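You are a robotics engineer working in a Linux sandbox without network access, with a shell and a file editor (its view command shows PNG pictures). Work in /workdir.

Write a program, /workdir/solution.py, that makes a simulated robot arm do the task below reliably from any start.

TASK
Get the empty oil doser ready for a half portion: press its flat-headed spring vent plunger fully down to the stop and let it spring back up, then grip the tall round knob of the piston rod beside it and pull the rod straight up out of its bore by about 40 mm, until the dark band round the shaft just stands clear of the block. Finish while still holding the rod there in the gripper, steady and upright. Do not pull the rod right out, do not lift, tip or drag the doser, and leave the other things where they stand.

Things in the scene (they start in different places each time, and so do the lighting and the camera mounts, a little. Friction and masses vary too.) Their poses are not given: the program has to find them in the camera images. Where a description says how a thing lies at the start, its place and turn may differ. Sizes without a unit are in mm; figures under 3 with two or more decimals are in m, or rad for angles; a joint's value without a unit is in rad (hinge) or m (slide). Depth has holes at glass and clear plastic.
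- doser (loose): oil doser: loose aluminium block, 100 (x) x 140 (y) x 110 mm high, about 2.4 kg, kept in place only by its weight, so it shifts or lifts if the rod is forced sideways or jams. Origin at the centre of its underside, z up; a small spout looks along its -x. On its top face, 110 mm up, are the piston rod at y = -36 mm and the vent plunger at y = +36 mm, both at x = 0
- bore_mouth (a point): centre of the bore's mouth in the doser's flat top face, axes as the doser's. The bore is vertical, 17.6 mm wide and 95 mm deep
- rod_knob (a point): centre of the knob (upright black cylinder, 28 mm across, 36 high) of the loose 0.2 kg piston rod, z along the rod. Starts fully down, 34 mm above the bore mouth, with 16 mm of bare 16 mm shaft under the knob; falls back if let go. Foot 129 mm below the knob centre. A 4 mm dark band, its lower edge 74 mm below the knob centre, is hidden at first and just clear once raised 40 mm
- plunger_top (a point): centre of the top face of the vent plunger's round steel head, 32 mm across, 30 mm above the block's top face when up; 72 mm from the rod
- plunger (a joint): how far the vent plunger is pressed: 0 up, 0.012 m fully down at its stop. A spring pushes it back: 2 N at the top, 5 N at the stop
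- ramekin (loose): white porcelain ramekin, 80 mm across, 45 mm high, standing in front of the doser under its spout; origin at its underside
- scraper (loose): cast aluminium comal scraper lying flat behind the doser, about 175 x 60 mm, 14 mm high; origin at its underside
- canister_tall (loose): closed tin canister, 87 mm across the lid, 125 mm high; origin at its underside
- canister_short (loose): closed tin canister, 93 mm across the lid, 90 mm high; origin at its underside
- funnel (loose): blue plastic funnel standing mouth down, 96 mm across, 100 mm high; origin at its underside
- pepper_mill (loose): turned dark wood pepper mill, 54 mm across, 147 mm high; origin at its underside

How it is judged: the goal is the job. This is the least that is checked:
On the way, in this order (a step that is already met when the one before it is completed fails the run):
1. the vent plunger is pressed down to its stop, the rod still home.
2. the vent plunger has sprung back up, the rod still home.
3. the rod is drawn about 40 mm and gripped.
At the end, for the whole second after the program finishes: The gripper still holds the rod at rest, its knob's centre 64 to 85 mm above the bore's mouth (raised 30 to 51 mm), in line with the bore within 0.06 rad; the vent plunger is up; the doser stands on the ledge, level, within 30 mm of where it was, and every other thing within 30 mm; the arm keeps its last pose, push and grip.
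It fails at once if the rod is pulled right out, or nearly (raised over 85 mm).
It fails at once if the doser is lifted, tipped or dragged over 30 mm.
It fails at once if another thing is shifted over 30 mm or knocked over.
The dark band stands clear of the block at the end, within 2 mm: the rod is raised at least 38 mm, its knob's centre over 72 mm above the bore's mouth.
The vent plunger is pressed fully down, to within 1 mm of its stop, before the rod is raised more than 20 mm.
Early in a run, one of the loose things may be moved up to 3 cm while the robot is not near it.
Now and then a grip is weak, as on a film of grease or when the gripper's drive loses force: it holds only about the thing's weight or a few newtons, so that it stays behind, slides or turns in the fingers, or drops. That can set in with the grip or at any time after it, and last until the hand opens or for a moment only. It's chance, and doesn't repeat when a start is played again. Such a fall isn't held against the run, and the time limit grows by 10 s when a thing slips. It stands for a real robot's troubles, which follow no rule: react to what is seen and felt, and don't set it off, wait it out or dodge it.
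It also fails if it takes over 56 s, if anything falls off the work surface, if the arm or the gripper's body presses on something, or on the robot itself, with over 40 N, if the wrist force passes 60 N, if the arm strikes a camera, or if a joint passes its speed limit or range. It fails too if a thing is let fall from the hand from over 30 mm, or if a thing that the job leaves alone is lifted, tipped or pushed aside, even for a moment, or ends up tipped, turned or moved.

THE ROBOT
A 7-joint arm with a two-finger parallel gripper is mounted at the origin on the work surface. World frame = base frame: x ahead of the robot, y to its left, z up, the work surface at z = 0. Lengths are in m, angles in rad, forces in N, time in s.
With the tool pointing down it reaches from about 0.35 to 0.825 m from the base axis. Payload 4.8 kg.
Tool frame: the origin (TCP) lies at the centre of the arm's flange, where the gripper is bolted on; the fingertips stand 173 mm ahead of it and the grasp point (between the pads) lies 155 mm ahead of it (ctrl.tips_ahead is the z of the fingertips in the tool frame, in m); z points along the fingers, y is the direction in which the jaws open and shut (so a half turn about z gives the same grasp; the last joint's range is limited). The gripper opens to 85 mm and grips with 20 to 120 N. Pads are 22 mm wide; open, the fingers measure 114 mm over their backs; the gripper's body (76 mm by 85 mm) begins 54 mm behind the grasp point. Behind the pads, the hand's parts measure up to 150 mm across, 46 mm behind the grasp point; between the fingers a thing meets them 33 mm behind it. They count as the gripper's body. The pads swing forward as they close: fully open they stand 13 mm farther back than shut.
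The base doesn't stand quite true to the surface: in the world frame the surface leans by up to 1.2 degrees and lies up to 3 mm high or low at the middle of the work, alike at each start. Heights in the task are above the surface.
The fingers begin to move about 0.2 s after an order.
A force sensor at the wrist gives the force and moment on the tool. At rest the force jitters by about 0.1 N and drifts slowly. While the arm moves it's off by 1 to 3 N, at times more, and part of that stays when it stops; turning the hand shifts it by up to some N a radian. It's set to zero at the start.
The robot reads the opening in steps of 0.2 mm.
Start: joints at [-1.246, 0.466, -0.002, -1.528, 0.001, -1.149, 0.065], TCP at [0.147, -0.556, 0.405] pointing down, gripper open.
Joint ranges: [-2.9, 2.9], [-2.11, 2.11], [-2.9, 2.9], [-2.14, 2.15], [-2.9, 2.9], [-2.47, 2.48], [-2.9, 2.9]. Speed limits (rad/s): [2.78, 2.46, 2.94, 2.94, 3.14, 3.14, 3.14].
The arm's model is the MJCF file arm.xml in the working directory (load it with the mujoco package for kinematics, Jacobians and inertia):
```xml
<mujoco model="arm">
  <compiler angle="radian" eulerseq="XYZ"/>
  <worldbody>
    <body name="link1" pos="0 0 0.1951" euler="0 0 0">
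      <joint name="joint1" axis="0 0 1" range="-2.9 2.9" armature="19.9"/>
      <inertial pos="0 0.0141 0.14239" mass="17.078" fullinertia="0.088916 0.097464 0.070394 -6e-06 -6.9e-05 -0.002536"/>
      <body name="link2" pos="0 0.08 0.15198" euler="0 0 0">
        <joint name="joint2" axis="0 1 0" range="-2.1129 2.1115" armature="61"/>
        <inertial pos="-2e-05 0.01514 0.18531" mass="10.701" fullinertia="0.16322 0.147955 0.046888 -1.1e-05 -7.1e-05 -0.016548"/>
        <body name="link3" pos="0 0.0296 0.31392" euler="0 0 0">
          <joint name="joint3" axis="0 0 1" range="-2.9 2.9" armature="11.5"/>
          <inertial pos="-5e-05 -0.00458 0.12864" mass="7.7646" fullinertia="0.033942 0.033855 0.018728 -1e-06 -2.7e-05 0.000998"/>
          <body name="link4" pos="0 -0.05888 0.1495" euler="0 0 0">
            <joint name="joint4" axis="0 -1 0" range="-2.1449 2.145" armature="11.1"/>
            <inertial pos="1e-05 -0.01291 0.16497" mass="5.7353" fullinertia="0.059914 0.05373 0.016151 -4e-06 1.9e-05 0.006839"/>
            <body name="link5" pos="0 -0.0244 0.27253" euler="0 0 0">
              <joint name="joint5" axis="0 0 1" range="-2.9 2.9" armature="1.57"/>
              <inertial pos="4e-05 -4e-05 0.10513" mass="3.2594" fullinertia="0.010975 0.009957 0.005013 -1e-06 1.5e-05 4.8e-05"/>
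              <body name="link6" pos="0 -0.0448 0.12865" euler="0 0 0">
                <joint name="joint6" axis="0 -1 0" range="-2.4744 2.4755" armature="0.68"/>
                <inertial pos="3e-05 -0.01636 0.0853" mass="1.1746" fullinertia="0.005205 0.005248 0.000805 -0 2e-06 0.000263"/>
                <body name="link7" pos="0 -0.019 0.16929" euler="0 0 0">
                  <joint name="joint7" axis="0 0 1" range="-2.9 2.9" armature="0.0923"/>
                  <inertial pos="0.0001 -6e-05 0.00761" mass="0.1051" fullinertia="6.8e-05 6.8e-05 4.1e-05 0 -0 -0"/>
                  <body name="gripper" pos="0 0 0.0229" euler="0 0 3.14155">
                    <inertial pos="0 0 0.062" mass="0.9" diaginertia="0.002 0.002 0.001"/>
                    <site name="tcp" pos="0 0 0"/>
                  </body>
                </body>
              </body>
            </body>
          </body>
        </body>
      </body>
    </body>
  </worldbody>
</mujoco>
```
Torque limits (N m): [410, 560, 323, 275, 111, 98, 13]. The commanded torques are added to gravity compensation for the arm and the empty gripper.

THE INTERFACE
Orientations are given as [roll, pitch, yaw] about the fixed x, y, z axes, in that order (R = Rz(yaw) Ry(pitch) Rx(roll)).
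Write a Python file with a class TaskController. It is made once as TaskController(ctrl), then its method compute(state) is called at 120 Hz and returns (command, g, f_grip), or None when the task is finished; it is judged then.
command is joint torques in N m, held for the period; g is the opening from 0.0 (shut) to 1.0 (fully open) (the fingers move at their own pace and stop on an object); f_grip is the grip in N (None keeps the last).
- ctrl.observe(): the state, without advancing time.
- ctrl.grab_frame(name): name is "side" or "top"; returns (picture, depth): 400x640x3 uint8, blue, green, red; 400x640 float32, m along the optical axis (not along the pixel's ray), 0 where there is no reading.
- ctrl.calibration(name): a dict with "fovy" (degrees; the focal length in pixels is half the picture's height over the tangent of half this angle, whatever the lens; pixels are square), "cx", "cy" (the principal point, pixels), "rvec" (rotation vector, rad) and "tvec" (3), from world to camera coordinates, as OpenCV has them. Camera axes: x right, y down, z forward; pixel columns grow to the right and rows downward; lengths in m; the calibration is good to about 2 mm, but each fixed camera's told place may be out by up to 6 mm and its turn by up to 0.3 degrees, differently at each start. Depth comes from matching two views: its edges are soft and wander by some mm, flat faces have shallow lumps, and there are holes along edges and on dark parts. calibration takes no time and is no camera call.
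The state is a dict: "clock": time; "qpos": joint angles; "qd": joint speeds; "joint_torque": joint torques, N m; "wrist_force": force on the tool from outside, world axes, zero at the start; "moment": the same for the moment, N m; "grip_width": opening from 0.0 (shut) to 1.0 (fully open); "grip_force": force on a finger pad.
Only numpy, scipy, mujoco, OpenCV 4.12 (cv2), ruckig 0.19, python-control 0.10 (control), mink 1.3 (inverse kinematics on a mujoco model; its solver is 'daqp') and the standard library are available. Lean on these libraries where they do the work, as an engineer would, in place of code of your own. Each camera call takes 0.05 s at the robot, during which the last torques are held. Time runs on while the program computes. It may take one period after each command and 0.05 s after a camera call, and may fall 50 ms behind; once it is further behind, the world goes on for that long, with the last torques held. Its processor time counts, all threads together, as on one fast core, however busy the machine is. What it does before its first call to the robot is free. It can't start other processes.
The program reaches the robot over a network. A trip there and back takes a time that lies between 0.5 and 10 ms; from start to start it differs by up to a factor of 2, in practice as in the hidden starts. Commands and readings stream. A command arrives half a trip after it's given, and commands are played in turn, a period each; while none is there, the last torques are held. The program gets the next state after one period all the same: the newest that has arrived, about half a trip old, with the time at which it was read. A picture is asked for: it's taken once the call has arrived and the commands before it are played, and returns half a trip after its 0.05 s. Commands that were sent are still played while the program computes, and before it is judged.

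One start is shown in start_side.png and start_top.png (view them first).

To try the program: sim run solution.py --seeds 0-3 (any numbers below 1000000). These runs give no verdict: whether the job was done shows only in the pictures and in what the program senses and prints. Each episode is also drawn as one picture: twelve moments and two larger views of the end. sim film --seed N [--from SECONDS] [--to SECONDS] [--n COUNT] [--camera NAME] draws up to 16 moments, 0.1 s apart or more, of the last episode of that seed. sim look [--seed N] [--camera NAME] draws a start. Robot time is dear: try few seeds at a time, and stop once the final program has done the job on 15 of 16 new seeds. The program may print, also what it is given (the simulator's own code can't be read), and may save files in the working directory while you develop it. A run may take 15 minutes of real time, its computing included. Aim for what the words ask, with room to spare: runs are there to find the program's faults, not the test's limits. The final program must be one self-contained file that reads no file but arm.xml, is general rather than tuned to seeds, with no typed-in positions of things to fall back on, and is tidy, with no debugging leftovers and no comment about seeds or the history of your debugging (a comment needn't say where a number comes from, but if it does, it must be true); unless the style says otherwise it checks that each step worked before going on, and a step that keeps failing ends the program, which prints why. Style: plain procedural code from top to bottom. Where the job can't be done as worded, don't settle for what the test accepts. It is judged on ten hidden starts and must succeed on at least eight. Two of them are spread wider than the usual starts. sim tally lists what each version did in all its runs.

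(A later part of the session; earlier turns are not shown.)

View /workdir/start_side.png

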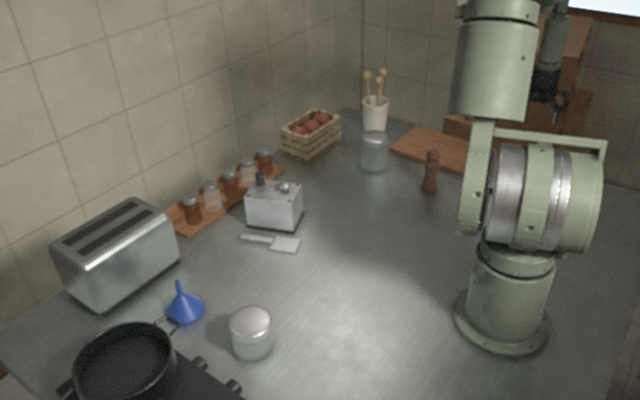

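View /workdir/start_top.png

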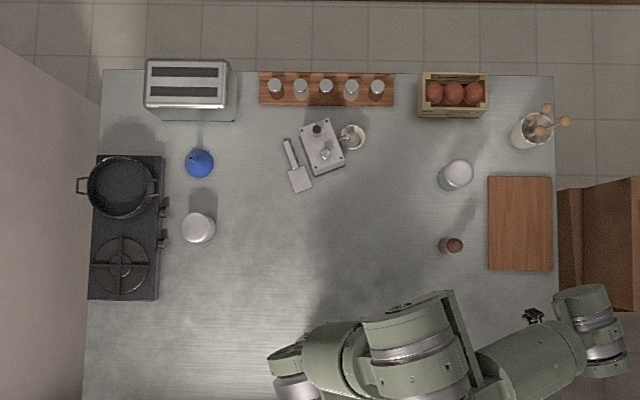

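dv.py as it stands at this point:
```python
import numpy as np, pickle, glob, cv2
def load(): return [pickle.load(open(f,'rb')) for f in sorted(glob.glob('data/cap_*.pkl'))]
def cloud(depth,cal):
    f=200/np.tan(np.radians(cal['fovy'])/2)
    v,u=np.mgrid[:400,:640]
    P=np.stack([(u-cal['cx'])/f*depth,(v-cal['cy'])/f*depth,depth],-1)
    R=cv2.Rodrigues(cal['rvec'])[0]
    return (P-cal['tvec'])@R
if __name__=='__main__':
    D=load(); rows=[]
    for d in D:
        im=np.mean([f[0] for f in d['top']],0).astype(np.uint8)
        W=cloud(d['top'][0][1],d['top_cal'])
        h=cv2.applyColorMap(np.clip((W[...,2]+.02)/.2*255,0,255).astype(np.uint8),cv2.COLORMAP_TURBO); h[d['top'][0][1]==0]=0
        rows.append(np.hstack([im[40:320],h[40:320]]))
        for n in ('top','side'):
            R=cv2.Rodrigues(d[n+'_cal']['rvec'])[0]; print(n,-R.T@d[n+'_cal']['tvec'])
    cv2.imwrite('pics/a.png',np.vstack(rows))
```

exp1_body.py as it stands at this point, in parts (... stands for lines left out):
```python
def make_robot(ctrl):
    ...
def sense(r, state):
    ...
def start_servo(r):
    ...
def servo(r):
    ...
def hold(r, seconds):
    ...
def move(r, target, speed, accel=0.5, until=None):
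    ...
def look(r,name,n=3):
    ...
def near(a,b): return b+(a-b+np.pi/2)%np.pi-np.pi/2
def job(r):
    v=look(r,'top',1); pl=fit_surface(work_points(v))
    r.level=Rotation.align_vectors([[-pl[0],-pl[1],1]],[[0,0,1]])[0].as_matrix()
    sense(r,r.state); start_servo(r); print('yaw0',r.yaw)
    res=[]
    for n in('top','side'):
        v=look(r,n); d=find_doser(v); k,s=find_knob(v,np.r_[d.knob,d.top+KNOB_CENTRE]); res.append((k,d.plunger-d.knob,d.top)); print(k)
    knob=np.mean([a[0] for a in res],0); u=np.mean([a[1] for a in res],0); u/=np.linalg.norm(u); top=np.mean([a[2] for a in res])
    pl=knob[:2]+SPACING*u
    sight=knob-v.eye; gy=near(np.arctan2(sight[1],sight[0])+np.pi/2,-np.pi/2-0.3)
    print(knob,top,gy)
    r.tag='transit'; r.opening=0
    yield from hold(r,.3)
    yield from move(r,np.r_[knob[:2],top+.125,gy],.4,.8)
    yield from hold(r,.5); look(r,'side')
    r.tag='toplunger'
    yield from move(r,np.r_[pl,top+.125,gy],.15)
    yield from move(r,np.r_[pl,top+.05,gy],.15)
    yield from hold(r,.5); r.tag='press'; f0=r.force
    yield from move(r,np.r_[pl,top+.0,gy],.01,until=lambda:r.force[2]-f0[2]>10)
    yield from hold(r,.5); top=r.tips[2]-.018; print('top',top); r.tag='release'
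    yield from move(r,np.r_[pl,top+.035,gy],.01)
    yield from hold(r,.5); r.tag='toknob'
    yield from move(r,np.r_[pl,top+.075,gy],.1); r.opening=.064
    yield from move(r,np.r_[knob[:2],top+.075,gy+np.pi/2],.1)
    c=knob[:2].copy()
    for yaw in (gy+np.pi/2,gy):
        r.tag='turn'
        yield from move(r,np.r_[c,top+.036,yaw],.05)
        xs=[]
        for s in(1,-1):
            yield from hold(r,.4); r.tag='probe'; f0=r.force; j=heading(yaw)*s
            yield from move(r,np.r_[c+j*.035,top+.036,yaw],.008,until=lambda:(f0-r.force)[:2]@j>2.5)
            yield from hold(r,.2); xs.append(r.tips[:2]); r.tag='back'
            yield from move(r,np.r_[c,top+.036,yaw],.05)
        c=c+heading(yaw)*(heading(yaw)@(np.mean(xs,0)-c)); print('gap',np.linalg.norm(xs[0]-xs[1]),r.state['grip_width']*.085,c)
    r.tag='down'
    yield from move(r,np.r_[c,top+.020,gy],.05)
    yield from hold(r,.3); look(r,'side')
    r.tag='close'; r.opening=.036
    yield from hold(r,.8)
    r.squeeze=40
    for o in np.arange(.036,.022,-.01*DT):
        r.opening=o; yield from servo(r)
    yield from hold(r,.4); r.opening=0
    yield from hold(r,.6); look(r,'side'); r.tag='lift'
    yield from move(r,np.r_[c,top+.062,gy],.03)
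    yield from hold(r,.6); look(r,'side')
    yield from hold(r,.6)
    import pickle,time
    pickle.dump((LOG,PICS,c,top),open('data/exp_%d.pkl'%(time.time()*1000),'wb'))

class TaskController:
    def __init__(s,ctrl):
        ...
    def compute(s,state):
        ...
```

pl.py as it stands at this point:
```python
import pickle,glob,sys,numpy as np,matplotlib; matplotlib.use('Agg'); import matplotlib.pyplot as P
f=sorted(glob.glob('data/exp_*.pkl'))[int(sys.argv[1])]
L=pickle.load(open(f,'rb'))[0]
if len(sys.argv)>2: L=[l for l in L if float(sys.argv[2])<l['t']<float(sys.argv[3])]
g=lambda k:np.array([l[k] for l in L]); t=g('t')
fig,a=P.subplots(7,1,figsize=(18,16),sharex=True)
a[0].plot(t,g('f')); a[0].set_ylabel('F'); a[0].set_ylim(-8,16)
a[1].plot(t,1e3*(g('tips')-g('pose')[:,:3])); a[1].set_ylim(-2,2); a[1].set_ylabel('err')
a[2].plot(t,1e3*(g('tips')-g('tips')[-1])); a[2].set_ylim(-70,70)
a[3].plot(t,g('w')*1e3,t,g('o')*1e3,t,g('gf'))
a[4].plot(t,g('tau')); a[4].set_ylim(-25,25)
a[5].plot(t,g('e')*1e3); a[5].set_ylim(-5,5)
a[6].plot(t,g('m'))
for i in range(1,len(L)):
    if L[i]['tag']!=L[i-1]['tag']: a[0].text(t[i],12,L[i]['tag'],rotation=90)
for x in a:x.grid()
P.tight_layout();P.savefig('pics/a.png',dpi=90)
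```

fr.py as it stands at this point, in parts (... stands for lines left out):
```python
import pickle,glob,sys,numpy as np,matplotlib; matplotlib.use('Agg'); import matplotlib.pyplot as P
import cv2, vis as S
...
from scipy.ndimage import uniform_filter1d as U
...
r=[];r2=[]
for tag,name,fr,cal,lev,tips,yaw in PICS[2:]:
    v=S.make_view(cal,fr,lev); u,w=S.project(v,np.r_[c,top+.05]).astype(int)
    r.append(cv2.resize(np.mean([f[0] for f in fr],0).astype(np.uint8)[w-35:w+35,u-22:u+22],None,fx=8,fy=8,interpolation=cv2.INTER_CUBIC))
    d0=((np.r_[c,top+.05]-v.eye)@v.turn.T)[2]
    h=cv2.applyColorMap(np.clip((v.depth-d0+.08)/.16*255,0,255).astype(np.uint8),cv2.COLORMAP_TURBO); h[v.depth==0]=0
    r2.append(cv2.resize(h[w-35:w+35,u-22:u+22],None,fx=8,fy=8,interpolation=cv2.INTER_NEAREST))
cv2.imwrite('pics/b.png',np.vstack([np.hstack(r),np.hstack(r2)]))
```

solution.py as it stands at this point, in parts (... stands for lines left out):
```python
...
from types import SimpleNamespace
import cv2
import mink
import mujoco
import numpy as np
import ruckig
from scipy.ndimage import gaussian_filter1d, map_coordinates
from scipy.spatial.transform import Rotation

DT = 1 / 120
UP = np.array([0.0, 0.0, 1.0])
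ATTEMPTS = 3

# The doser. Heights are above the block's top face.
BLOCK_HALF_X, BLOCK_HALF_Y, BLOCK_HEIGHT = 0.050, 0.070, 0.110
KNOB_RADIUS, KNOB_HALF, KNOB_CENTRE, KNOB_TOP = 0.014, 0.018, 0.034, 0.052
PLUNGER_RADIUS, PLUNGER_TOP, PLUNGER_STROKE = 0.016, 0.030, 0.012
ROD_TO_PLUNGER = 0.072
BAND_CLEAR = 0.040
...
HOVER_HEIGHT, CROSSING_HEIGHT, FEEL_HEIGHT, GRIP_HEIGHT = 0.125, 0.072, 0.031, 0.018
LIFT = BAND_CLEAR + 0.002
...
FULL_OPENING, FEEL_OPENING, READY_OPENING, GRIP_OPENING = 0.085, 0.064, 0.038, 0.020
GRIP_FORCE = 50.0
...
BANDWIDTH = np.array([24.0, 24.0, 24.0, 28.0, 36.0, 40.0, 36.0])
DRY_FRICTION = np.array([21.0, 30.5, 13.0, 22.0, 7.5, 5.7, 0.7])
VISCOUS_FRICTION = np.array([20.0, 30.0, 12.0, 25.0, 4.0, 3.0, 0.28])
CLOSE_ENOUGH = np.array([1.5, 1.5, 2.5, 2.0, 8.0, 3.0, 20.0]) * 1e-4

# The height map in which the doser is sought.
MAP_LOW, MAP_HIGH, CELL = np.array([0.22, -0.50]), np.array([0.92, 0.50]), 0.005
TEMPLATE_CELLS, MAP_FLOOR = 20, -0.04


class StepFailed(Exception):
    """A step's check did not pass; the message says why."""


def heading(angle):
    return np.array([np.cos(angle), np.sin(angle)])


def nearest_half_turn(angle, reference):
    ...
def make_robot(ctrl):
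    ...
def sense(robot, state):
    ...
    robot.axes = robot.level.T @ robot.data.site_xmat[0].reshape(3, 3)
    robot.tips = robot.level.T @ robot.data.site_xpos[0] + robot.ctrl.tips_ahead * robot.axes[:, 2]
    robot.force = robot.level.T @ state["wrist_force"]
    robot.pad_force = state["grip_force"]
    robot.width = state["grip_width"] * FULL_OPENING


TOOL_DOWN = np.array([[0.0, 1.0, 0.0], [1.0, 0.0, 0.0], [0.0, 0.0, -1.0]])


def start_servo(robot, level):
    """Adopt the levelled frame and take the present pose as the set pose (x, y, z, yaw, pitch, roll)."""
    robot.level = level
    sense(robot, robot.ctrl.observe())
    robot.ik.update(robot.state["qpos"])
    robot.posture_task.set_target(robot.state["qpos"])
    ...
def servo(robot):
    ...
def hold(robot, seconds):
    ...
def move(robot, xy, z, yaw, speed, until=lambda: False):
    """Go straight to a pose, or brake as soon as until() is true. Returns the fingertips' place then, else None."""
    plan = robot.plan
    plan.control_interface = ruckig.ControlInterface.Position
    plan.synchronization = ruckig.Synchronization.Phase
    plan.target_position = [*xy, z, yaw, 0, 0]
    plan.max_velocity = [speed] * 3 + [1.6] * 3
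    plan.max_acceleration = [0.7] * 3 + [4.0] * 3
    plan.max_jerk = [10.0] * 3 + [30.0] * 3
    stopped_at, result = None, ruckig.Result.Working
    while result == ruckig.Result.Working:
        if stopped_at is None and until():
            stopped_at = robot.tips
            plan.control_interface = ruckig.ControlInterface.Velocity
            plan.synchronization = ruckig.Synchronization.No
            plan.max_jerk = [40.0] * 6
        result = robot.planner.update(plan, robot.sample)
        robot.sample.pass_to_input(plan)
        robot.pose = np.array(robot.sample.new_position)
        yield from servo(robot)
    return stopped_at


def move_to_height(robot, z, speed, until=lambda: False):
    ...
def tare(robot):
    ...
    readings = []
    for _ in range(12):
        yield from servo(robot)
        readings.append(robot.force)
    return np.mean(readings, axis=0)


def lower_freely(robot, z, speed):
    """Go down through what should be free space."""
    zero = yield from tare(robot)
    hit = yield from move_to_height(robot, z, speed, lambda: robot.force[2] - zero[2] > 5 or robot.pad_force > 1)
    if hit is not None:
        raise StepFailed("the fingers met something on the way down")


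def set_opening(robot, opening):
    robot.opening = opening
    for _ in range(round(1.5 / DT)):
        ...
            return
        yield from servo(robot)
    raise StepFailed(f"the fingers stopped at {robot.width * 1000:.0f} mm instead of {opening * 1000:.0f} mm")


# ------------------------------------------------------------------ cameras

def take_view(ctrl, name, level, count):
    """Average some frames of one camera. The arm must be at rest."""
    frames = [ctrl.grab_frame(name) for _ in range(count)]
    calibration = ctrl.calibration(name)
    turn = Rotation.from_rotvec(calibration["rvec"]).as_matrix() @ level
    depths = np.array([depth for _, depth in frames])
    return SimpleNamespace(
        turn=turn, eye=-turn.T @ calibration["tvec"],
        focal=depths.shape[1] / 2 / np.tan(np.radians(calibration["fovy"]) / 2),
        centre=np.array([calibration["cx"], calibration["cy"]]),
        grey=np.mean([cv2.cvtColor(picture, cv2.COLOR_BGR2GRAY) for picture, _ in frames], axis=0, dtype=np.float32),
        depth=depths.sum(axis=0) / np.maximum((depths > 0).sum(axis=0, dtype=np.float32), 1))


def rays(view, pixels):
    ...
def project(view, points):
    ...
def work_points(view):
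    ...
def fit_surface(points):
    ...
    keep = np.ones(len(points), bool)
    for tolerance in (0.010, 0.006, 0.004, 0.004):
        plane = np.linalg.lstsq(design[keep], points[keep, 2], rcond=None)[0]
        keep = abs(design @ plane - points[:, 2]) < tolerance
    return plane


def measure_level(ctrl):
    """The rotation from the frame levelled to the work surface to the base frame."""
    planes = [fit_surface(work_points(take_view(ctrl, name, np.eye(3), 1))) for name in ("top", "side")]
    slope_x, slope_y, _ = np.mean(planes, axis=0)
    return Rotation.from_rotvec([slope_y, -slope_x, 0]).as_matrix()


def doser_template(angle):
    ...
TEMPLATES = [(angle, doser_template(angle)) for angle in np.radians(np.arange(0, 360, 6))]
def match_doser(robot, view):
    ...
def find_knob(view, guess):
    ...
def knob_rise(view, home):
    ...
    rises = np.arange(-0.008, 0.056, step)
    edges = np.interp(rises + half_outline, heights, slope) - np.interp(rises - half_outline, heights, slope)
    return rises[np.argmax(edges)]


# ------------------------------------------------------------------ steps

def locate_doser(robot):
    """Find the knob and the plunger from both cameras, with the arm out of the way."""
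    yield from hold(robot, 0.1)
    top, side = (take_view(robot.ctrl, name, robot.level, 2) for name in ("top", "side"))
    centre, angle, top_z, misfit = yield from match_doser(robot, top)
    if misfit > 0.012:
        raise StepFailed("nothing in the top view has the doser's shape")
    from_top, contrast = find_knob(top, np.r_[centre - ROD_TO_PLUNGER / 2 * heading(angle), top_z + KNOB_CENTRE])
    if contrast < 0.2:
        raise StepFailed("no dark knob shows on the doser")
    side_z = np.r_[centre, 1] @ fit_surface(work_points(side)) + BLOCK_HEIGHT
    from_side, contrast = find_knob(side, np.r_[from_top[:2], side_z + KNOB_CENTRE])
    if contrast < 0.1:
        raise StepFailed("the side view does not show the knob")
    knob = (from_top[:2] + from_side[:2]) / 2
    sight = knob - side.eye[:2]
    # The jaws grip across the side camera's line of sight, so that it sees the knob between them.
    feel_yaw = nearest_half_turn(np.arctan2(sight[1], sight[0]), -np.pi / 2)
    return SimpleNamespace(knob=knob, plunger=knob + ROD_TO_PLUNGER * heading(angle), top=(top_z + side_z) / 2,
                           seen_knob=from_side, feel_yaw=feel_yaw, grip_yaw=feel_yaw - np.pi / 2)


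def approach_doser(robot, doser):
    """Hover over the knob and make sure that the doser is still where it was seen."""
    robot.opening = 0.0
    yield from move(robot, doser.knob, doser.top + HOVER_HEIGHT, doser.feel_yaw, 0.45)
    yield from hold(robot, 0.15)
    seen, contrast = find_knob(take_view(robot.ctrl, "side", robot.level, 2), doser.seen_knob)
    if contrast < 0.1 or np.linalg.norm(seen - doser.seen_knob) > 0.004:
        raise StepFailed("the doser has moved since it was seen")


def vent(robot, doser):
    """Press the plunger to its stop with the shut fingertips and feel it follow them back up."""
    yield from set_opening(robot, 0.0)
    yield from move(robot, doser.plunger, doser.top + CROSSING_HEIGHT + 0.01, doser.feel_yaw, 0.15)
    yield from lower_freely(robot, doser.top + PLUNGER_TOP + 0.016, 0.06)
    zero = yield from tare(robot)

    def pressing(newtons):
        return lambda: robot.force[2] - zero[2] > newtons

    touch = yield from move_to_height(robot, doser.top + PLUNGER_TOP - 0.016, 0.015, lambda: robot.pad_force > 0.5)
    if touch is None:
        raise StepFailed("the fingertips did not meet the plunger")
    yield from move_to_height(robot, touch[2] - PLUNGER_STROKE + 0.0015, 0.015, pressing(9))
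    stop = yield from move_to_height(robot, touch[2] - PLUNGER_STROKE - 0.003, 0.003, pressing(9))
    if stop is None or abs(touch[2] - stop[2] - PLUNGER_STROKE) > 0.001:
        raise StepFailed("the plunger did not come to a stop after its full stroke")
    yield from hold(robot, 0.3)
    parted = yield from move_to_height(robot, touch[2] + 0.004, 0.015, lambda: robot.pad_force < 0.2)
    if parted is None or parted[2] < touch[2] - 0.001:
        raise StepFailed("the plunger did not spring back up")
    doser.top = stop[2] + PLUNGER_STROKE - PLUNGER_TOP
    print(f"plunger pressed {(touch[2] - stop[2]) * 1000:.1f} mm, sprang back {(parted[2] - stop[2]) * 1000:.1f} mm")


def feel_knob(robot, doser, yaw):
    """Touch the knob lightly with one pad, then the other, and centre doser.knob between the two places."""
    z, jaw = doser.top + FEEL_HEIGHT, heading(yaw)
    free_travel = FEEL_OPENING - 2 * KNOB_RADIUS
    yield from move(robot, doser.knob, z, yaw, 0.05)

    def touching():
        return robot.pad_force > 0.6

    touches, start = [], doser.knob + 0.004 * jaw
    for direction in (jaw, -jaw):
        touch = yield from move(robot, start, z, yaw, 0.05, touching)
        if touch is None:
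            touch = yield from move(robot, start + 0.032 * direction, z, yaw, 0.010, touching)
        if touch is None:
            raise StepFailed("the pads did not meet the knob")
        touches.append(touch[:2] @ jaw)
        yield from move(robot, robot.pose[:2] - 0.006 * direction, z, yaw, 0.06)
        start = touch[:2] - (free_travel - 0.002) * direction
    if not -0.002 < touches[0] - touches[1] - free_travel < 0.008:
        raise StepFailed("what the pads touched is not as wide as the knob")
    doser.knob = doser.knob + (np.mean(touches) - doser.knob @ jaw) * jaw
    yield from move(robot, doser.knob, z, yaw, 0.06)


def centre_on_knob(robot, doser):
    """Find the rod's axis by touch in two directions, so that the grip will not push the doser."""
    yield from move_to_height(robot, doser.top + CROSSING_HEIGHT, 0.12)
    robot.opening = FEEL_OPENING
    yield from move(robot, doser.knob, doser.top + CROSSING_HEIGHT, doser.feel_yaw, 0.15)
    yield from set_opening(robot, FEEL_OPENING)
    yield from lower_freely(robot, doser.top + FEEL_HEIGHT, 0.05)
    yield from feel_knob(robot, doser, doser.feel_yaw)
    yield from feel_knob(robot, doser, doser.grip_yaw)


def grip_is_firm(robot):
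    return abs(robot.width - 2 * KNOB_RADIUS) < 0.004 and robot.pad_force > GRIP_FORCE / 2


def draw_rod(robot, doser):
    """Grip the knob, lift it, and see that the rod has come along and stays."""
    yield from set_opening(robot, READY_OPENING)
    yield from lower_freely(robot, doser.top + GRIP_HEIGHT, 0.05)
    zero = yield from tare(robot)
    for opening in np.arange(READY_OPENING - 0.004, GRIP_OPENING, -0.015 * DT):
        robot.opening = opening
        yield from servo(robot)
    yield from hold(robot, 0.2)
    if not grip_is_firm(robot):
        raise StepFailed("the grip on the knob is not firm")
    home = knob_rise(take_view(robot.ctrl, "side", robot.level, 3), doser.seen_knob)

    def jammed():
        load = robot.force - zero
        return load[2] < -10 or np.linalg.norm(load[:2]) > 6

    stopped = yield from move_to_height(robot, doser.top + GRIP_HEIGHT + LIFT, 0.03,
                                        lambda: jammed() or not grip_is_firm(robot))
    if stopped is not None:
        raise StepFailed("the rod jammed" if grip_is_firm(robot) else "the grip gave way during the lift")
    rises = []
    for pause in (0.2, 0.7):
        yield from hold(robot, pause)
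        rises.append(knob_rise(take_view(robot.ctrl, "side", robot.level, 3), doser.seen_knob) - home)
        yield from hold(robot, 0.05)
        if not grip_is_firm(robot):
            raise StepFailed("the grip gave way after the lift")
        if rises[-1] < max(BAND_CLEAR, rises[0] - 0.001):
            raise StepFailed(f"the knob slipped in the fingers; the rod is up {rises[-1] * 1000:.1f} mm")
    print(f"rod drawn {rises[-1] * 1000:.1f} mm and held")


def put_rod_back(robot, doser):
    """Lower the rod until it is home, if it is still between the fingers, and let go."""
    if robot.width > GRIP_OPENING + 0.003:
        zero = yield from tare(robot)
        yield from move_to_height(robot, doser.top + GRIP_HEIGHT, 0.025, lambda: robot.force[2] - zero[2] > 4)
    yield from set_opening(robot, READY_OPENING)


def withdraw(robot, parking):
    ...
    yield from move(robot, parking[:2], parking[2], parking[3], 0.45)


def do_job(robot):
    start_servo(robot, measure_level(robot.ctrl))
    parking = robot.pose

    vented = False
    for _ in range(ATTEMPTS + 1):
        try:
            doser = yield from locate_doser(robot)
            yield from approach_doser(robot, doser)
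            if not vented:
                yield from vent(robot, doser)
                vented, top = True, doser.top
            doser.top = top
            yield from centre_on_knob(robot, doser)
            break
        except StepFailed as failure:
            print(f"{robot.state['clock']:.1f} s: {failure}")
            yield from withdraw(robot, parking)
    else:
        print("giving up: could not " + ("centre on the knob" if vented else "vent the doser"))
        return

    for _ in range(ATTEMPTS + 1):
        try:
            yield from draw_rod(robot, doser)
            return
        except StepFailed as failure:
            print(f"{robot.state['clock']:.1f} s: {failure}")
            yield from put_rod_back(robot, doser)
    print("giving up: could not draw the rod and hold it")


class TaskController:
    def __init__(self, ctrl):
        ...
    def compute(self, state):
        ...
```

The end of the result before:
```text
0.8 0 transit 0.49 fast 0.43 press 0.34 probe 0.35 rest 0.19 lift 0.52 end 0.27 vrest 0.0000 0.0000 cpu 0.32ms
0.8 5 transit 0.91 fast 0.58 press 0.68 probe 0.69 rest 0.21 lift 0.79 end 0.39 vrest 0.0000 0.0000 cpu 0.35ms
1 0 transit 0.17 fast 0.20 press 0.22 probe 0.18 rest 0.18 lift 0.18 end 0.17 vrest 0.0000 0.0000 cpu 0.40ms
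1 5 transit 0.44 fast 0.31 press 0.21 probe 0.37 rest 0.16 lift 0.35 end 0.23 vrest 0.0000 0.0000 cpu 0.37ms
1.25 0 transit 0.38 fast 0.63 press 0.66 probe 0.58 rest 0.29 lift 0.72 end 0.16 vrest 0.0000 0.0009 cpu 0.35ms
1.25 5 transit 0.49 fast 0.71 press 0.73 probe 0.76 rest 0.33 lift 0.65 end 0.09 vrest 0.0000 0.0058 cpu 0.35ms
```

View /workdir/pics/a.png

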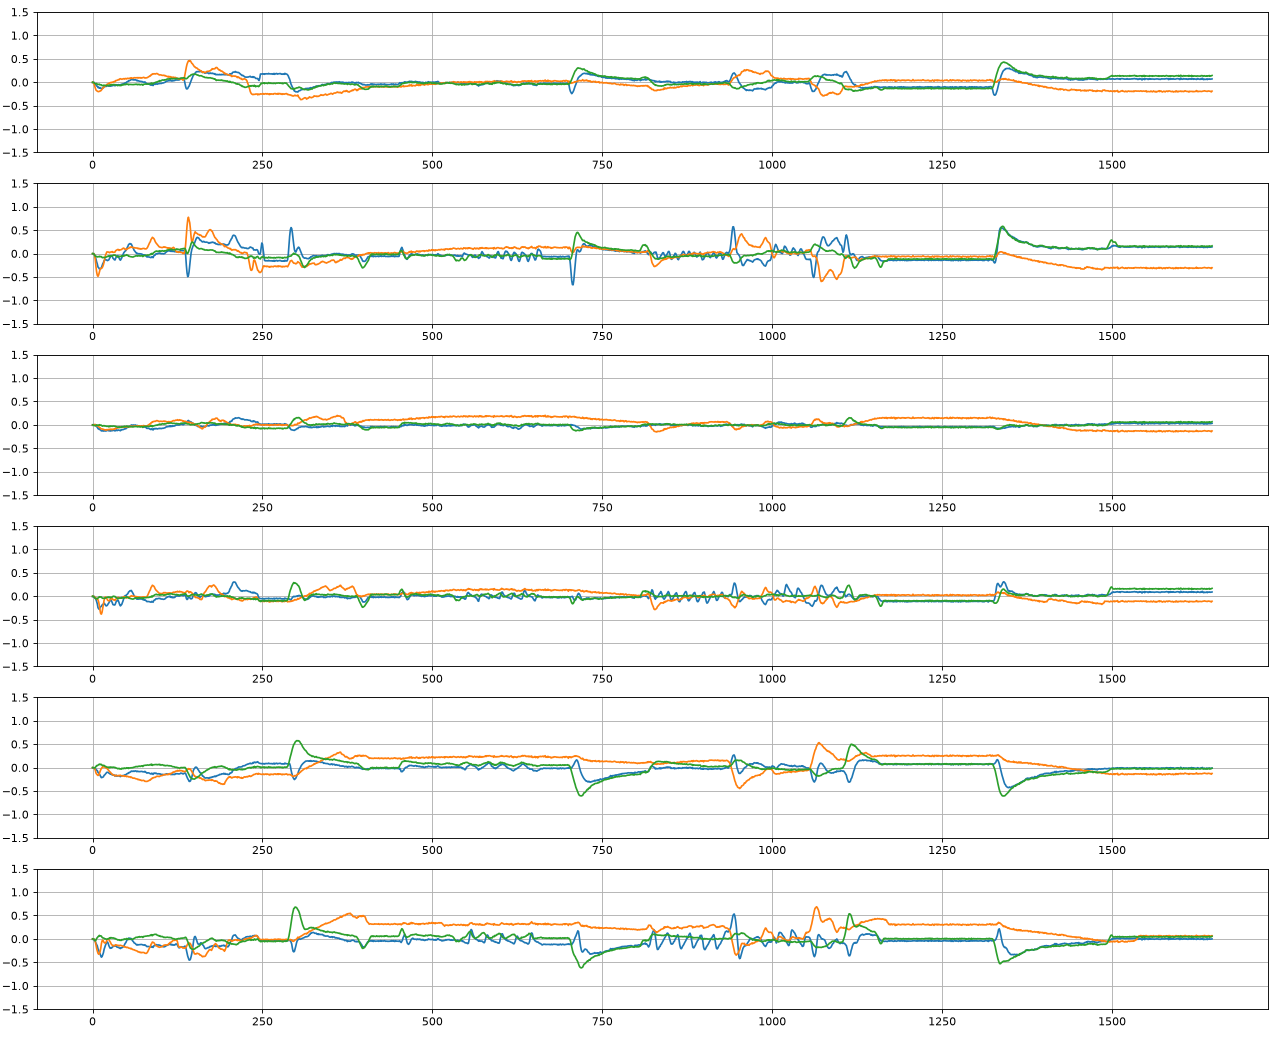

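```bash
cd /workdir; python3 - <<'E'
s=open('solution.py').read()
s=s.replace('''def take_view(ctrl, name, level, count):
    """Average some frames of one camera. The arm must be at rest."""
    frames = [ctrl.grab_frame(name) for _ in range(count)]
    calibration = ctrl.calibration(name)
    turn = Rotation.from_rotvec(calibration["rvec"]).as_matrix() @ level
''','''def take_view(robot, name, count):
    """Average some frames of one camera. Meanwhile the arm, which must be at rest, is held by its friction."""
    yield np.zeros(7), robot.opening / FULL_OPENING, GRIP_FORCE
    frames = [robot.ctrl.grab_frame(name) for _ in range(count)]
    calibration = robot.ctrl.calibration(name)
    turn = Rotation.from_rotvec(calibration["rvec"]).as_matrix() @ robot.level
''')
s=s.replace('''def measure_level(ctrl):''','''def measure_level(robot):''')
s=s.replace('''    planes = [fit_surface(work_points(take_view(ctrl, name, np.eye(3), 1))) for name in ("top", "side")]
''','''    planes = []
    for name in ("top", "side"):
        view = yield from take_view(robot, name, 1)
        planes.append(fit_surface(work_points(view)))
''')
s=s.replace('''    top, side = (take_view(robot.ctrl, name, robot.level, 2) for name in ("top", "side"))
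''','''    top = yield from take_view(robot, "top", 2)
    side = yield from take_view(robot, "side", 2)
''')
s=s.replace('''    seen, contrast = find_knob(take_view(robot.ctrl, "side", robot.level, 2), doser.seen_knob)
''','''    view = yield from take_view(robot, "side", 2)
    seen, contrast = find_knob(view, doser.seen_knob)
''')
s=s.replace('''    home = knob_rise(take_view(robot.ctrl, "side", robot.level, 3), doser.seen_knob)
''','''    view = yield from take_view(robot, "side", 3)
    home = knob_rise(view, doser.seen_knob)
''')
s=s.replace('''        rises.append(knob_rise(take_view(robot.ctrl, "side", robot.level, 3), doser.seen_knob) - home)
''','''        view = yield from take_view(robot, "side", 3)
        rises.append(knob_rise(view, doser.seen_knob) - home)
''')
s=s.replace('''    start_servo(robot, measure_level(robot.ctrl))
''','''    level = yield from measure_level(robot)
    start_servo(robot, level)
''')
open('solution.py','w').write(s)
E
cat > wrap.py <<'E'

import pickle, time
LOG=[]; VIEWS=[]; TAG=['']; NOTES=[]
_servo=servo
def servo(r):
    prev=r.pose[:4].copy()
    for c in _servo(r):
        LOG.append(dict(t=r.state['clock'],tag=TAG[0],pose=prev,tips=r.tips,f=r.force,m=r.state['moment'],e=r.ik.q-r.speed*DT-r.state['qpos'],tau=c[0],qd=r.state['qd'],w=r.width,gf=r.pad_force,o=r.opening))
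        yield c
def _tagged(name):
    fn=globals()[name]
    def w(robot,*a):
        TAG[0]=name
        if name=='feel_knob': k0=a[0].knob.copy()
        if name=='vent': k0=a[0].top
        out=yield from fn(robot,*a)
        if name=='feel_knob': print('  feel shift %.1f'%(1e3*(a[0].knob-k0)@heading(a[1])))
        if name=='vent': print('  top shift %.1f'%(1e3*(a[0].top-k0)))
        if name=='locate_doser': print('  knob',out.knob.round(4),'plunger',(out.plunger-out.knob).round(3))
        return out
    globals()[name]=w
for _n in 'locate_doser approach_doser vent centre_on_knob feel_knob draw_rod put_rod_back withdraw'.split(): _tagged(_n)
_kr=knob_rise
def knob_rise(v,h):
    o=_kr(v,h); VIEWS.append((v,h,o)); print('  rise %.2f'%(o*1e3)); return o
_fk=find_knob
def find_knob(v,g):
    o=_fk(v,g); NOTES.append((v,g,o)); print('  find',(o[0]*1e3).round(1),'%.2f'%o[1]); return o
_TC=TaskController
class TaskController(_TC):
    def compute(s,st):
        c=_TC.compute(s,st)
        if c is None:
            f='data/exp_%d.pkl'%(time.time()*1000); print(f); pickle.dump((LOG,VIEWS,NOTES),open(f,'wb'))
        return c
E
cat solution.py wrap.py > dev.py; sim run dev.py --seeds 1-3
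```

```text
seed 1: ran (25.65 s)
  peaks (forces smoothed over 0.04 s; joint_speed as a share of its limit): {'wrist_N': 13.17, 'joint_speed': 0.51}
  printed:
      find [618.9 149.8 136.7] 0.50
      find [621.2 139.9 139. ] 0.31
      knob [0.62   0.1448] plunger [0.029 0.066]
      find [621.2 139.9 139. ] 0.32
    plunger pressed 12.1 mm, sprang back 12.2 mm
      top shift 7.5
      feel shift 1.2
      feel shift 0.0
      rise -0.25
      rise 43.25
      rise 43.50
    rod drawn 43.8 mm and held
    data/exp_1799217819834.pkl
seed 2: ran (26.48 s, 0.05 s of it while the program computed)
  peaks (forces smoothed over 0.04 s; joint_speed as a share of its limit): {'wrist_N': 15.84, 'joint_speed': 0.51}
  printed:
      find [518.5 -21.6 147.3] 0.64
      find [522.7 -22.6 144.4] 0.37
      knob [ 0.5206 -0.0221] plunger [0.    0.072]
      find [522.7 -22.6 144.4] 0.41
    plunger pressed 12.0 mm, sprang back 12.2 mm
      top shift -0.1
      feel shift -2.1
      feel shift 4.2
      rise -0.75
      rise 40.25
      rise 40.50
    rod drawn 41.3 mm and held
    data/exp_1799217818839.pkl
seed 3: ran (26.34 s, 0.11 s of it while the program computed)
  peaks (forces smoothed over 0.04 s; joint_speed as a share of its limit): {'wrist_N': 15.06, 'joint_speed': 0.51}
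  printed:
      find [493.7   6.  149.6] 0.71
      find [497.5  11.8 149.5] 0.34
      knob [0.4956 0.0089] plunger [-0.07   0.015]
      find [496.8  12.6 149.5] 0.37
    plunger pressed 12.1 mm, sprang back 12.2 mm
      top shift -1.9
      feel shift -2.6
      feel shift -0.9
      rise -2.25
      rise 40.00
      rise 40.00
    rod drawn 42.3 mm and held
    data/exp_1799217818546.pkl
seed 1 drawn, picture: /workdir/pics/film_10_1.png
seed 2 drawn, picture: /workdir/pics/film_10_2.png
seed 3 drawn, picture: /workdir/pics/film_10_3.png
3 run
```

```bash
cd /workdir; python3 pl.py -1; cat > vw.py <<'E'
import pickle,glob,sys,numpy as np,matplotlib; matplotlib.use('Agg'); import matplotlib.pyplot as P
import solution as S
from scipy.ndimage import map_coordinates
F=sorted(glob.glob('data/exp_*.pkl'))[int(sys.argv[1]):][:6]
fig,a=P.subplots(len(F),4,figsize=(16,3.3*len(F)),squeeze=False,width_ratios=[1,1,1,3])
for i,f in enumerate(F):
    V=pickle.load(open(f,'rb'))[1]
    for j,(v,h,o) in enumerate([V[0],V[1],V[-1]]):
        u,w=S.project(v,h+[0,0,.02]); a[i,j].imshow(v.grey,cmap='gray',interpolation='bicubic',vmin=0,vmax=220); a[i,j].set_xlim(u-20,u+20); a[i,j].set_ylim(w+28,w-28)
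        a[i,j].plot(*S.project(v,h+[0,0,o]),'r+'); a[i,j].axis('off')
        z=np.arange(-.06,.06,.0005); p=S.project(v,h+(z+(0,.042,.042)[j])[:,None]*S.UP)
        a[i,3].plot(z*1e3,map_coordinates(v.grey,[p[:,1],p[:,0]],order=3))
    a[i,3].grid()
P.tight_layout();P.savefig('pics/b.png',dpi=85)
E
python3 vw.py -3
```

View /workdir/pics/a.png

View /workdir/pics/b.png

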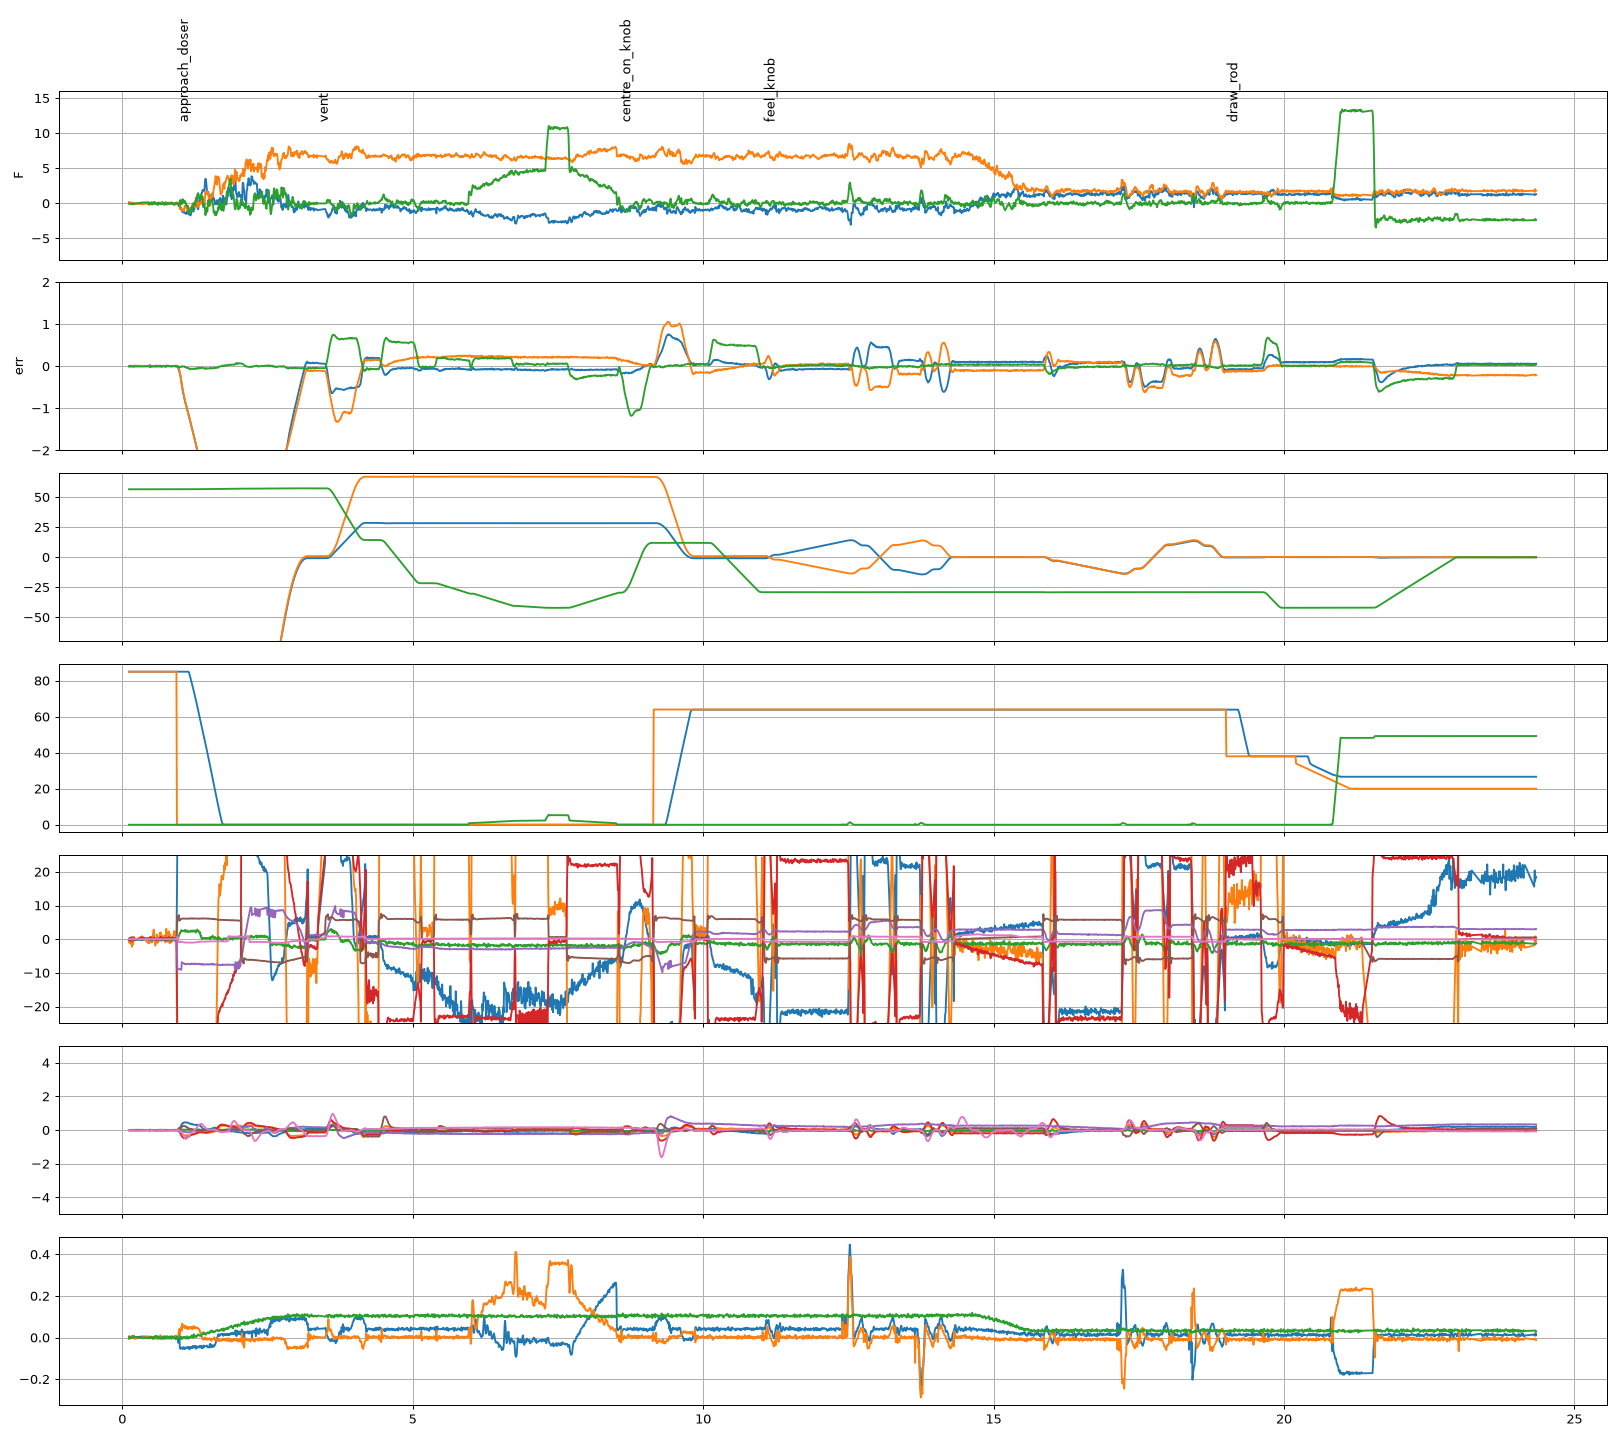

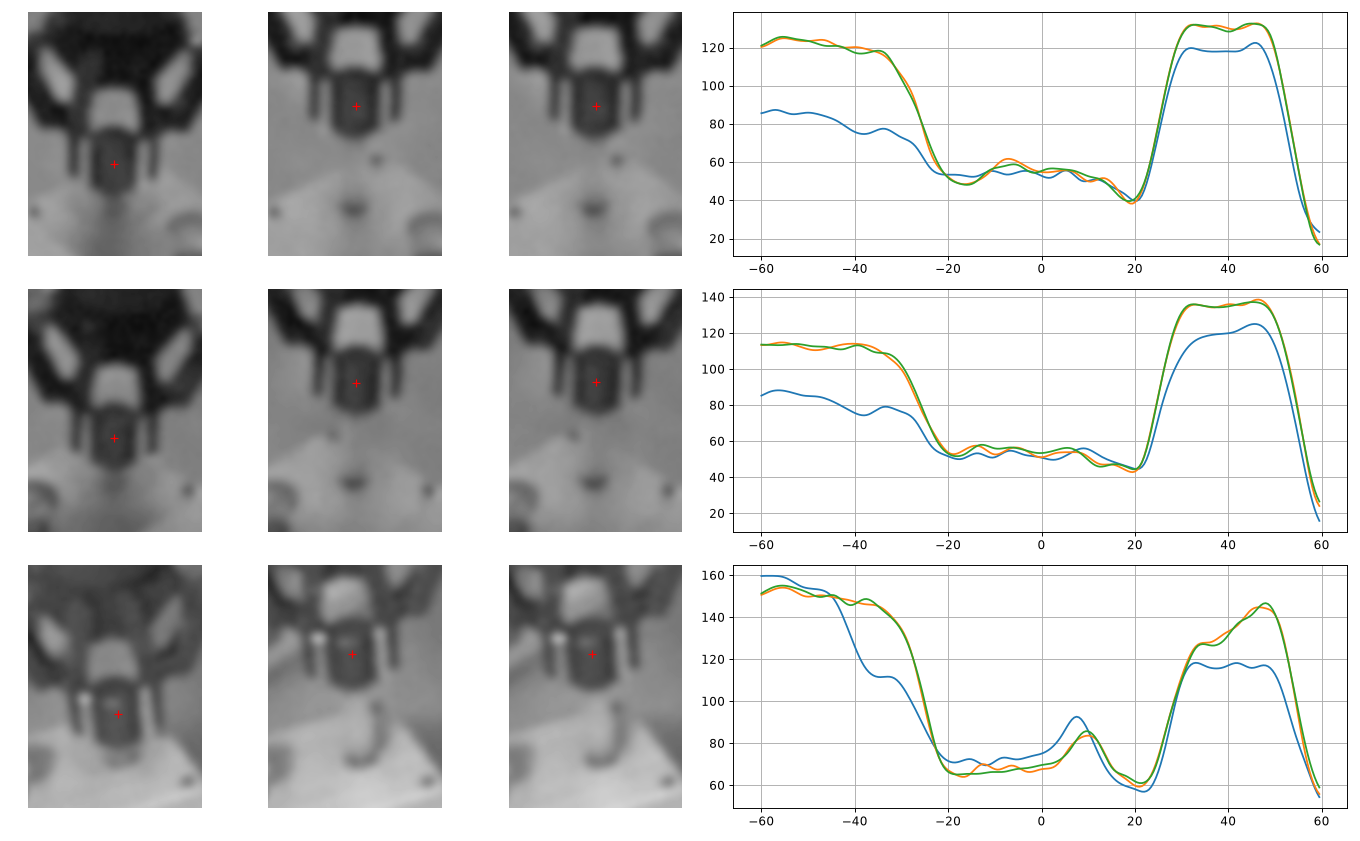

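```bash
cd /workdir; cat > er.py <<'E'
import pickle,glob,sys,numpy as np
import solution as S
from solution import *
np.set_printoptions(precision=1,suppress=True,linewidth=200)
def kr(view,home,sig,shr):
    step = 0.00025
    sight = home - view.eye
    sideways = np.cross(UP, sight) / np.linalg.norm(sight[:2])
    heights = np.arange(-0.06, 0.11, step)
    strip = home + heights[:, None, None] * UP + np.linspace(-0.004, 0.004, 5)[:, None] * sideways
    pixels = project(view, strip)
    profile = map_coordinates(view.grey, [pixels[..., 1], pixels[..., 0]], order=3).mean(axis=1)
    slope = gaussian_filter1d(profile, sig / step, order=1)
    ho = KNOB_HALF + KNOB_RADIUS * abs(sight[2]) / np.linalg.norm(sight[:2])-shr
    rises = np.arange(-0.008, 0.056, step)
    a,b=np.interp(rises + ho, heights, slope), -np.interp(rises - ho, heights, slope)
    r=rises[np.argmax(a+b)]; k=abs(rises-r)<.006
    return np.array([r,rises[k][np.argmax(a[k])],rises[k][np.argmax(b[k])]])*1e3
for sig,shr in((.002,0),(.002,.0015),(.003,.0015)):
  print(sig,shr)
  for f in sorted(glob.glob('data/exp_*.pkl'))[1:]:
    V=pickle.load(open(f,'rb'))[1]
    R=np.array([kr(v,h,sig,shr) for v,h,o in V]); 
    if len(R)>2: print(R[0],R[1]-R[0],R[-1]-R[0],len(R))
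E
python3 er.py
```

```text
0.002 0
[-2.5 -2.7  3. ] [42.5 41.8 42. ] [42.3 41.8 42.3] 3
[-0.7 -2.5  2.8] [41.  41.8 41.8] [41.  41.8 41.8] 3
[-0.5 -1.5  3.3] [43.8 42.  42.3] [44.3 42.  42.3] 3
0.002 0.0015
[-0.7 -1.2  1.5] [42.3 41.8 42. ] [42.  41.8 42.3] 3
[ 0.  -1.   1.3] [41.3 41.8 41.8] [41.5 41.8 41.8] 3
[0.5 0.  1.8] [42.5 42.  42.3] [42.8 42.  42.3] 3
0.003 0.0015
[-0.7 -1.2  1.5] [42.3 42.  42. ] [42.3 41.8 42. ] 3
[ 0.  -0.7  1.5] [41.5 41.5 41.5] [41.5 41.5 41.5] 3
[0.8 0.  1.8] [42.3 42.3 42. ] [42.5 42.3 42.3] 3
```

```bash
cd /workdir; python3 - <<'E'
s=open('solution.py').read()
def R(a,b):
    global s
    assert s.count(a)==1,a
    s=s.replace(a,b)
R('''TOOL_DOWN = np.array([[0.0, 1.0, 0.0], [1.0, 0.0, 0.0], [0.0, 0.0, -1.0]])


''','')
R('''ATTEMPTS = 3
''','''TOOL_DOWN = np.array([[0.0, 1.0, 0.0], [1.0, 0.0, 0.0], [0.0, 0.0, -1.0]])
ATTEMPTS = 4
''')
s=s.replace('ATTEMPTS + 1','ATTEMPTS')
R('''TEMPLATE_CELLS, MAP_FLOOR = 20, -0.04
''','''TEMPLATE_CELLS, MAP_FLOOR = 20, -0.04

# Blur makes the dark knob look smaller by this much at each edge.
EDGE_BLOOM = 0.0027
''')
R('''            plan.max_jerk = [40.0] * 6
''','''            plan.max_acceleration, plan.max_jerk = [1.5] * 6, [80.0] * 6
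''')
R('''def lower_freely(robot, z, speed):
    """Go down through what should be free space."""
    zero = yield from tare(robot)
    hit = yield from move_to_height(robot, z, speed, lambda: robot.force[2] - zero[2] > 5 or robot.pad_force > 1)
    if hit is not None:
''','''def lower_freely(robot, z):
    """Go down through what should be free space, slowly enough to stop if it is not."""
    zero = yield from tare(robot)
    hit = yield from move_to_height(robot, z, 0.025, lambda: robot.force[2] - zero[2] > 5 or robot.pad_force > 1)
    if hit is not None:
        yield from move_to_height(robot, hit[2] + 0.005, 0.025)
''')
R('PLUNGER_TOP + 0.016, 0.06)','PLUNGER_TOP + 0.016)')
R('doser.top + FEEL_HEIGHT, 0.05)','doser.top + FEEL_HEIGHT)')
R('doser.top + GRIP_HEIGHT, 0.05)','doser.top + GRIP_HEIGHT)')
R('doser.top + CROSSING_HEIGHT + 0.01,','doser.top + CROSSING_HEIGHT,')
R('''grey=np.mean([cv2.cvtColor(picture, cv2.COLOR_BGR2GRAY) for picture, _ in frames], axis=0, dtype=np.float32),''','''brightness=np.maximum(np.maximum(colour[..., 0], colour[..., 1]), colour[..., 2]),''')
R('''    depths = np.array([depth for _, depth in frames])
''','''    colour = np.mean([picture for picture, _ in frames], axis=0, dtype=np.float32)
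    depths = np.array([depth for _, depth in frames])
''')
s=s.replace('view.grey','view.brightness')
R('4, 14, 6','4, 14, 8')
R('''    profile = map_coordinates(view.brightness, [pixels[..., 1], pixels[..., 0]], order=1).mean(axis=1)
    slope = gaussian_filter1d(profile, 0.002 / step, order=1)
    half_outline = KNOB_HALF + KNOB_RADIUS * abs(sight[2]) / np.linalg.norm(sight[:2])
''','''    profile = map_coordinates(view.brightness, [pixels[..., 1], pixels[..., 0]], order=3).mean(axis=1)
    slope = gaussian_filter1d(profile, 0.0025 / step, order=1)
    half_outline = KNOB_HALF + KNOB_RADIUS * abs(sight[2]) / np.linalg.norm(sight[:2]) - EDGE_BLOOM
''')
R('''    touch = yield from move_to_height(robot, doser.top + PLUNGER_TOP - 0.016, 0.015, lambda: robot.pad_force > 0.5)
''','''    touch = yield from move_to_height(robot, doser.top + PLUNGER_TOP - 0.016, 0.015,
                                      lambda: robot.pad_force > 0.5 or pressing_hard())
''')
R('''    def pressing(newtons):
        return lambda: robot.force[2] - zero[2] > newtons
''','''    def pressing_hard():
        return robot.force[2] - zero[2] > 9
''')
s=s.replace('pressing(9)','pressing_hard')
R('''def approach_doser(robot, doser):
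    """Hover over the knob and make sure that the doser is still where it was seen."""
    robot.opening = 0.0
''','''def hover_and_check(robot, doser):
    """Hover over the knob and make sure that the doser is still where it was seen."""
    robot.opening = 0.0
    yield from move_to_height(robot, max(robot.pose[2], doser.top + CROSSING_HEIGHT), 0.15)
''')
R('''    yield from move_to_height(robot, doser.top + CROSSING_HEIGHT, 0.12)
''','')
R('''    yield from move(robot, doser.knob, z, yaw, 0.05)

    def touching():
        return robot.pad_force > 0.6
''','''    yield from move(robot, doser.knob, z, yaw, 0.05)
    zero = yield from tare(robot)

    def touching():
        return robot.pad_force > 0.6 or abs((robot.force - zero)[:2] @ jaw) > 5
''')
R('''def grip_is_firm(robot):
    return abs(robot.width - 2 * KNOB_RADIUS) < 0.004 and robot.pad_force > GRIP_FORCE / 2
''','''def knob_in_fingers(robot):
    return abs(robot.width - 2 * KNOB_RADIUS) < 0.003


def grip_is_firm(robot):
    return knob_in_fingers(robot) and robot.pad_force > GRIP_FORCE / 2
''')
R('''    if robot.width > GRIP_OPENING + 0.003:
        zero = yield from tare(robot)
        yield from move_to_height(robot, doser.top + GRIP_HEIGHT, 0.025, lambda: robot.force[2] - zero[2] > 4)
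''','''    zero = yield from tare(robot)
    yield from move_to_height(robot, doser.top + GRIP_HEIGHT, 0.015,
                              lambda: robot.force[2] - zero[2] > 4 or not knob_in_fingers(robot))
''')
R('''    vented = False
''','''    felt_top = None
''')
R('''            yield from approach_doser(robot, doser)
            if not vented:
                yield from vent(robot, doser)
                vented, top = True, doser.top
            doser.top = top
''','''            if felt_top is None:
                yield from hover_and_check(robot, doser)
                felt_top = yield from vent(robot, doser)
            doser.top = felt_top
            yield from hover_and_check(robot, doser)
''')
R('''("centre on the knob" if vented else "vent the doser")''','''("vent the doser" if felt_top is None else "centre on the knob")''')
R('''    doser.top = stop[2] + PLUNGER_STROKE - PLUNGER_TOP
''','')
R('''sprang back {(parted[2] - stop[2]) * 1000:.1f} mm")
''','''sprang back {(parted[2] - stop[2]) * 1000:.1f} mm")
    return stop[2] + PLUNGER_STROKE - PLUNGER_TOP
''')
R('''    """Press the plunger to its stop with the shut fingertips and feel it follow them back up."""''','''    """Press the plunger to its stop and feel it follow the fingertips back up. Returns the block's felt height."""''')
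open('solution.py','w').write(s)
E
sed -i 's/approach_doser/hover_and_check/; s/(1e3\*(a\[0\].top-k0))/(1e3*(out-k0))/' wrap.py; sed -i 's/v\.grey/v.brightness/g' vw.py
cat > t2.py <<'E'
from dv import *
import solution as S, pickle
from types import SimpleNamespace as N
np.set_printoptions(precision=1,suppress=True)
def done(g):
    try:
        while 1: next(g)
    except StopIteration as e: return e.value
S.servo=lambda r: iter([0])
for d in load():
    r=N(level=np.eye(3),opening=0,ctrl=N(grab_frame=lambda n:d[n][np.random.randint(4)],calibration=lambda n:d[n+'_cal']))
    r.level=done(S.measure_level(r)); o=done(S.locate_doser(r))
    v=done(S.take_view(r,'side',2)); t=done(S.take_view(r,'top',2))
    k,c=S.find_knob(v,o.seen_knob)
    # what the check reports if the knob were 3 cm away, and the result from a 12 mm wrong guess
    far=[S.find_knob(v,k+np.r_[.04*S.heading(a),0])[1] for a in np.arange(0,6.2,.8)]
    nr=max(np.linalg.norm(S.find_knob(v,k+np.r_[.018*S.heading(a),0])[0]-k) for a in np.arange(0,6.2,.8))
    print(o.knob*1e3,'%.2f'%c,np.round(far,2).tolist(),'%.1f'%(nr*1e3),'misfit %.4f'%done(S.match_doser(r,t))[3])
for f in sorted(glob.glob('data/exp_*.pkl'))[1:]:
    V=pickle.load(open(f,'rb'))[1]
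    for v,h,o in V: v.brightness=v.grey
    R=np.array([S.knob_rise(v,h) for v,h,o in V])*1e3; print(R[0],R[1:]-R[0])
E
python3 t2.py
```

```text
[521.  -22.5] 0.37 [0.1, 0.03, 0.33, 0.34, 0.11, 0.03, 0.38, 0.38] 0.8 misfit 0.0057
[516.2  -7.4] 0.45 [0.26, 0.05, 0.42, 0.41, 0.09, 0.07, 0.47, 0.47] 0.6 misfit 0.0051
[495.9   9. ] 0.35 [0.1, 0.03, 0.29, 0.3, 0.05, 0.04, 0.36, 0.36] 1.0 misfit 0.0061
[619.8 144.7] 0.31 [0.11, 0.07, 0.18, 0.28, 0.1, 0.1, 0.28, 0.31] 1.1 misfit 0.0060
[586.2  -6.6] 0.29 [0.13, 0.04, 0.25, 0.27, 0.07, 0.03, 0.3, 0.31] 1.0 misfit 0.0056
[683.8  45.9] 0.22 [0.13, 0.05, 0.18, 0.21, 0.13, 0.09, 0.23, 0.24] 0.6 misfit 0.0056
6.938893903907228e-15 [42. 42.]
0.25000000000000716 [41.8 41.8]
1.0000000000000078 [42. 42.]
```

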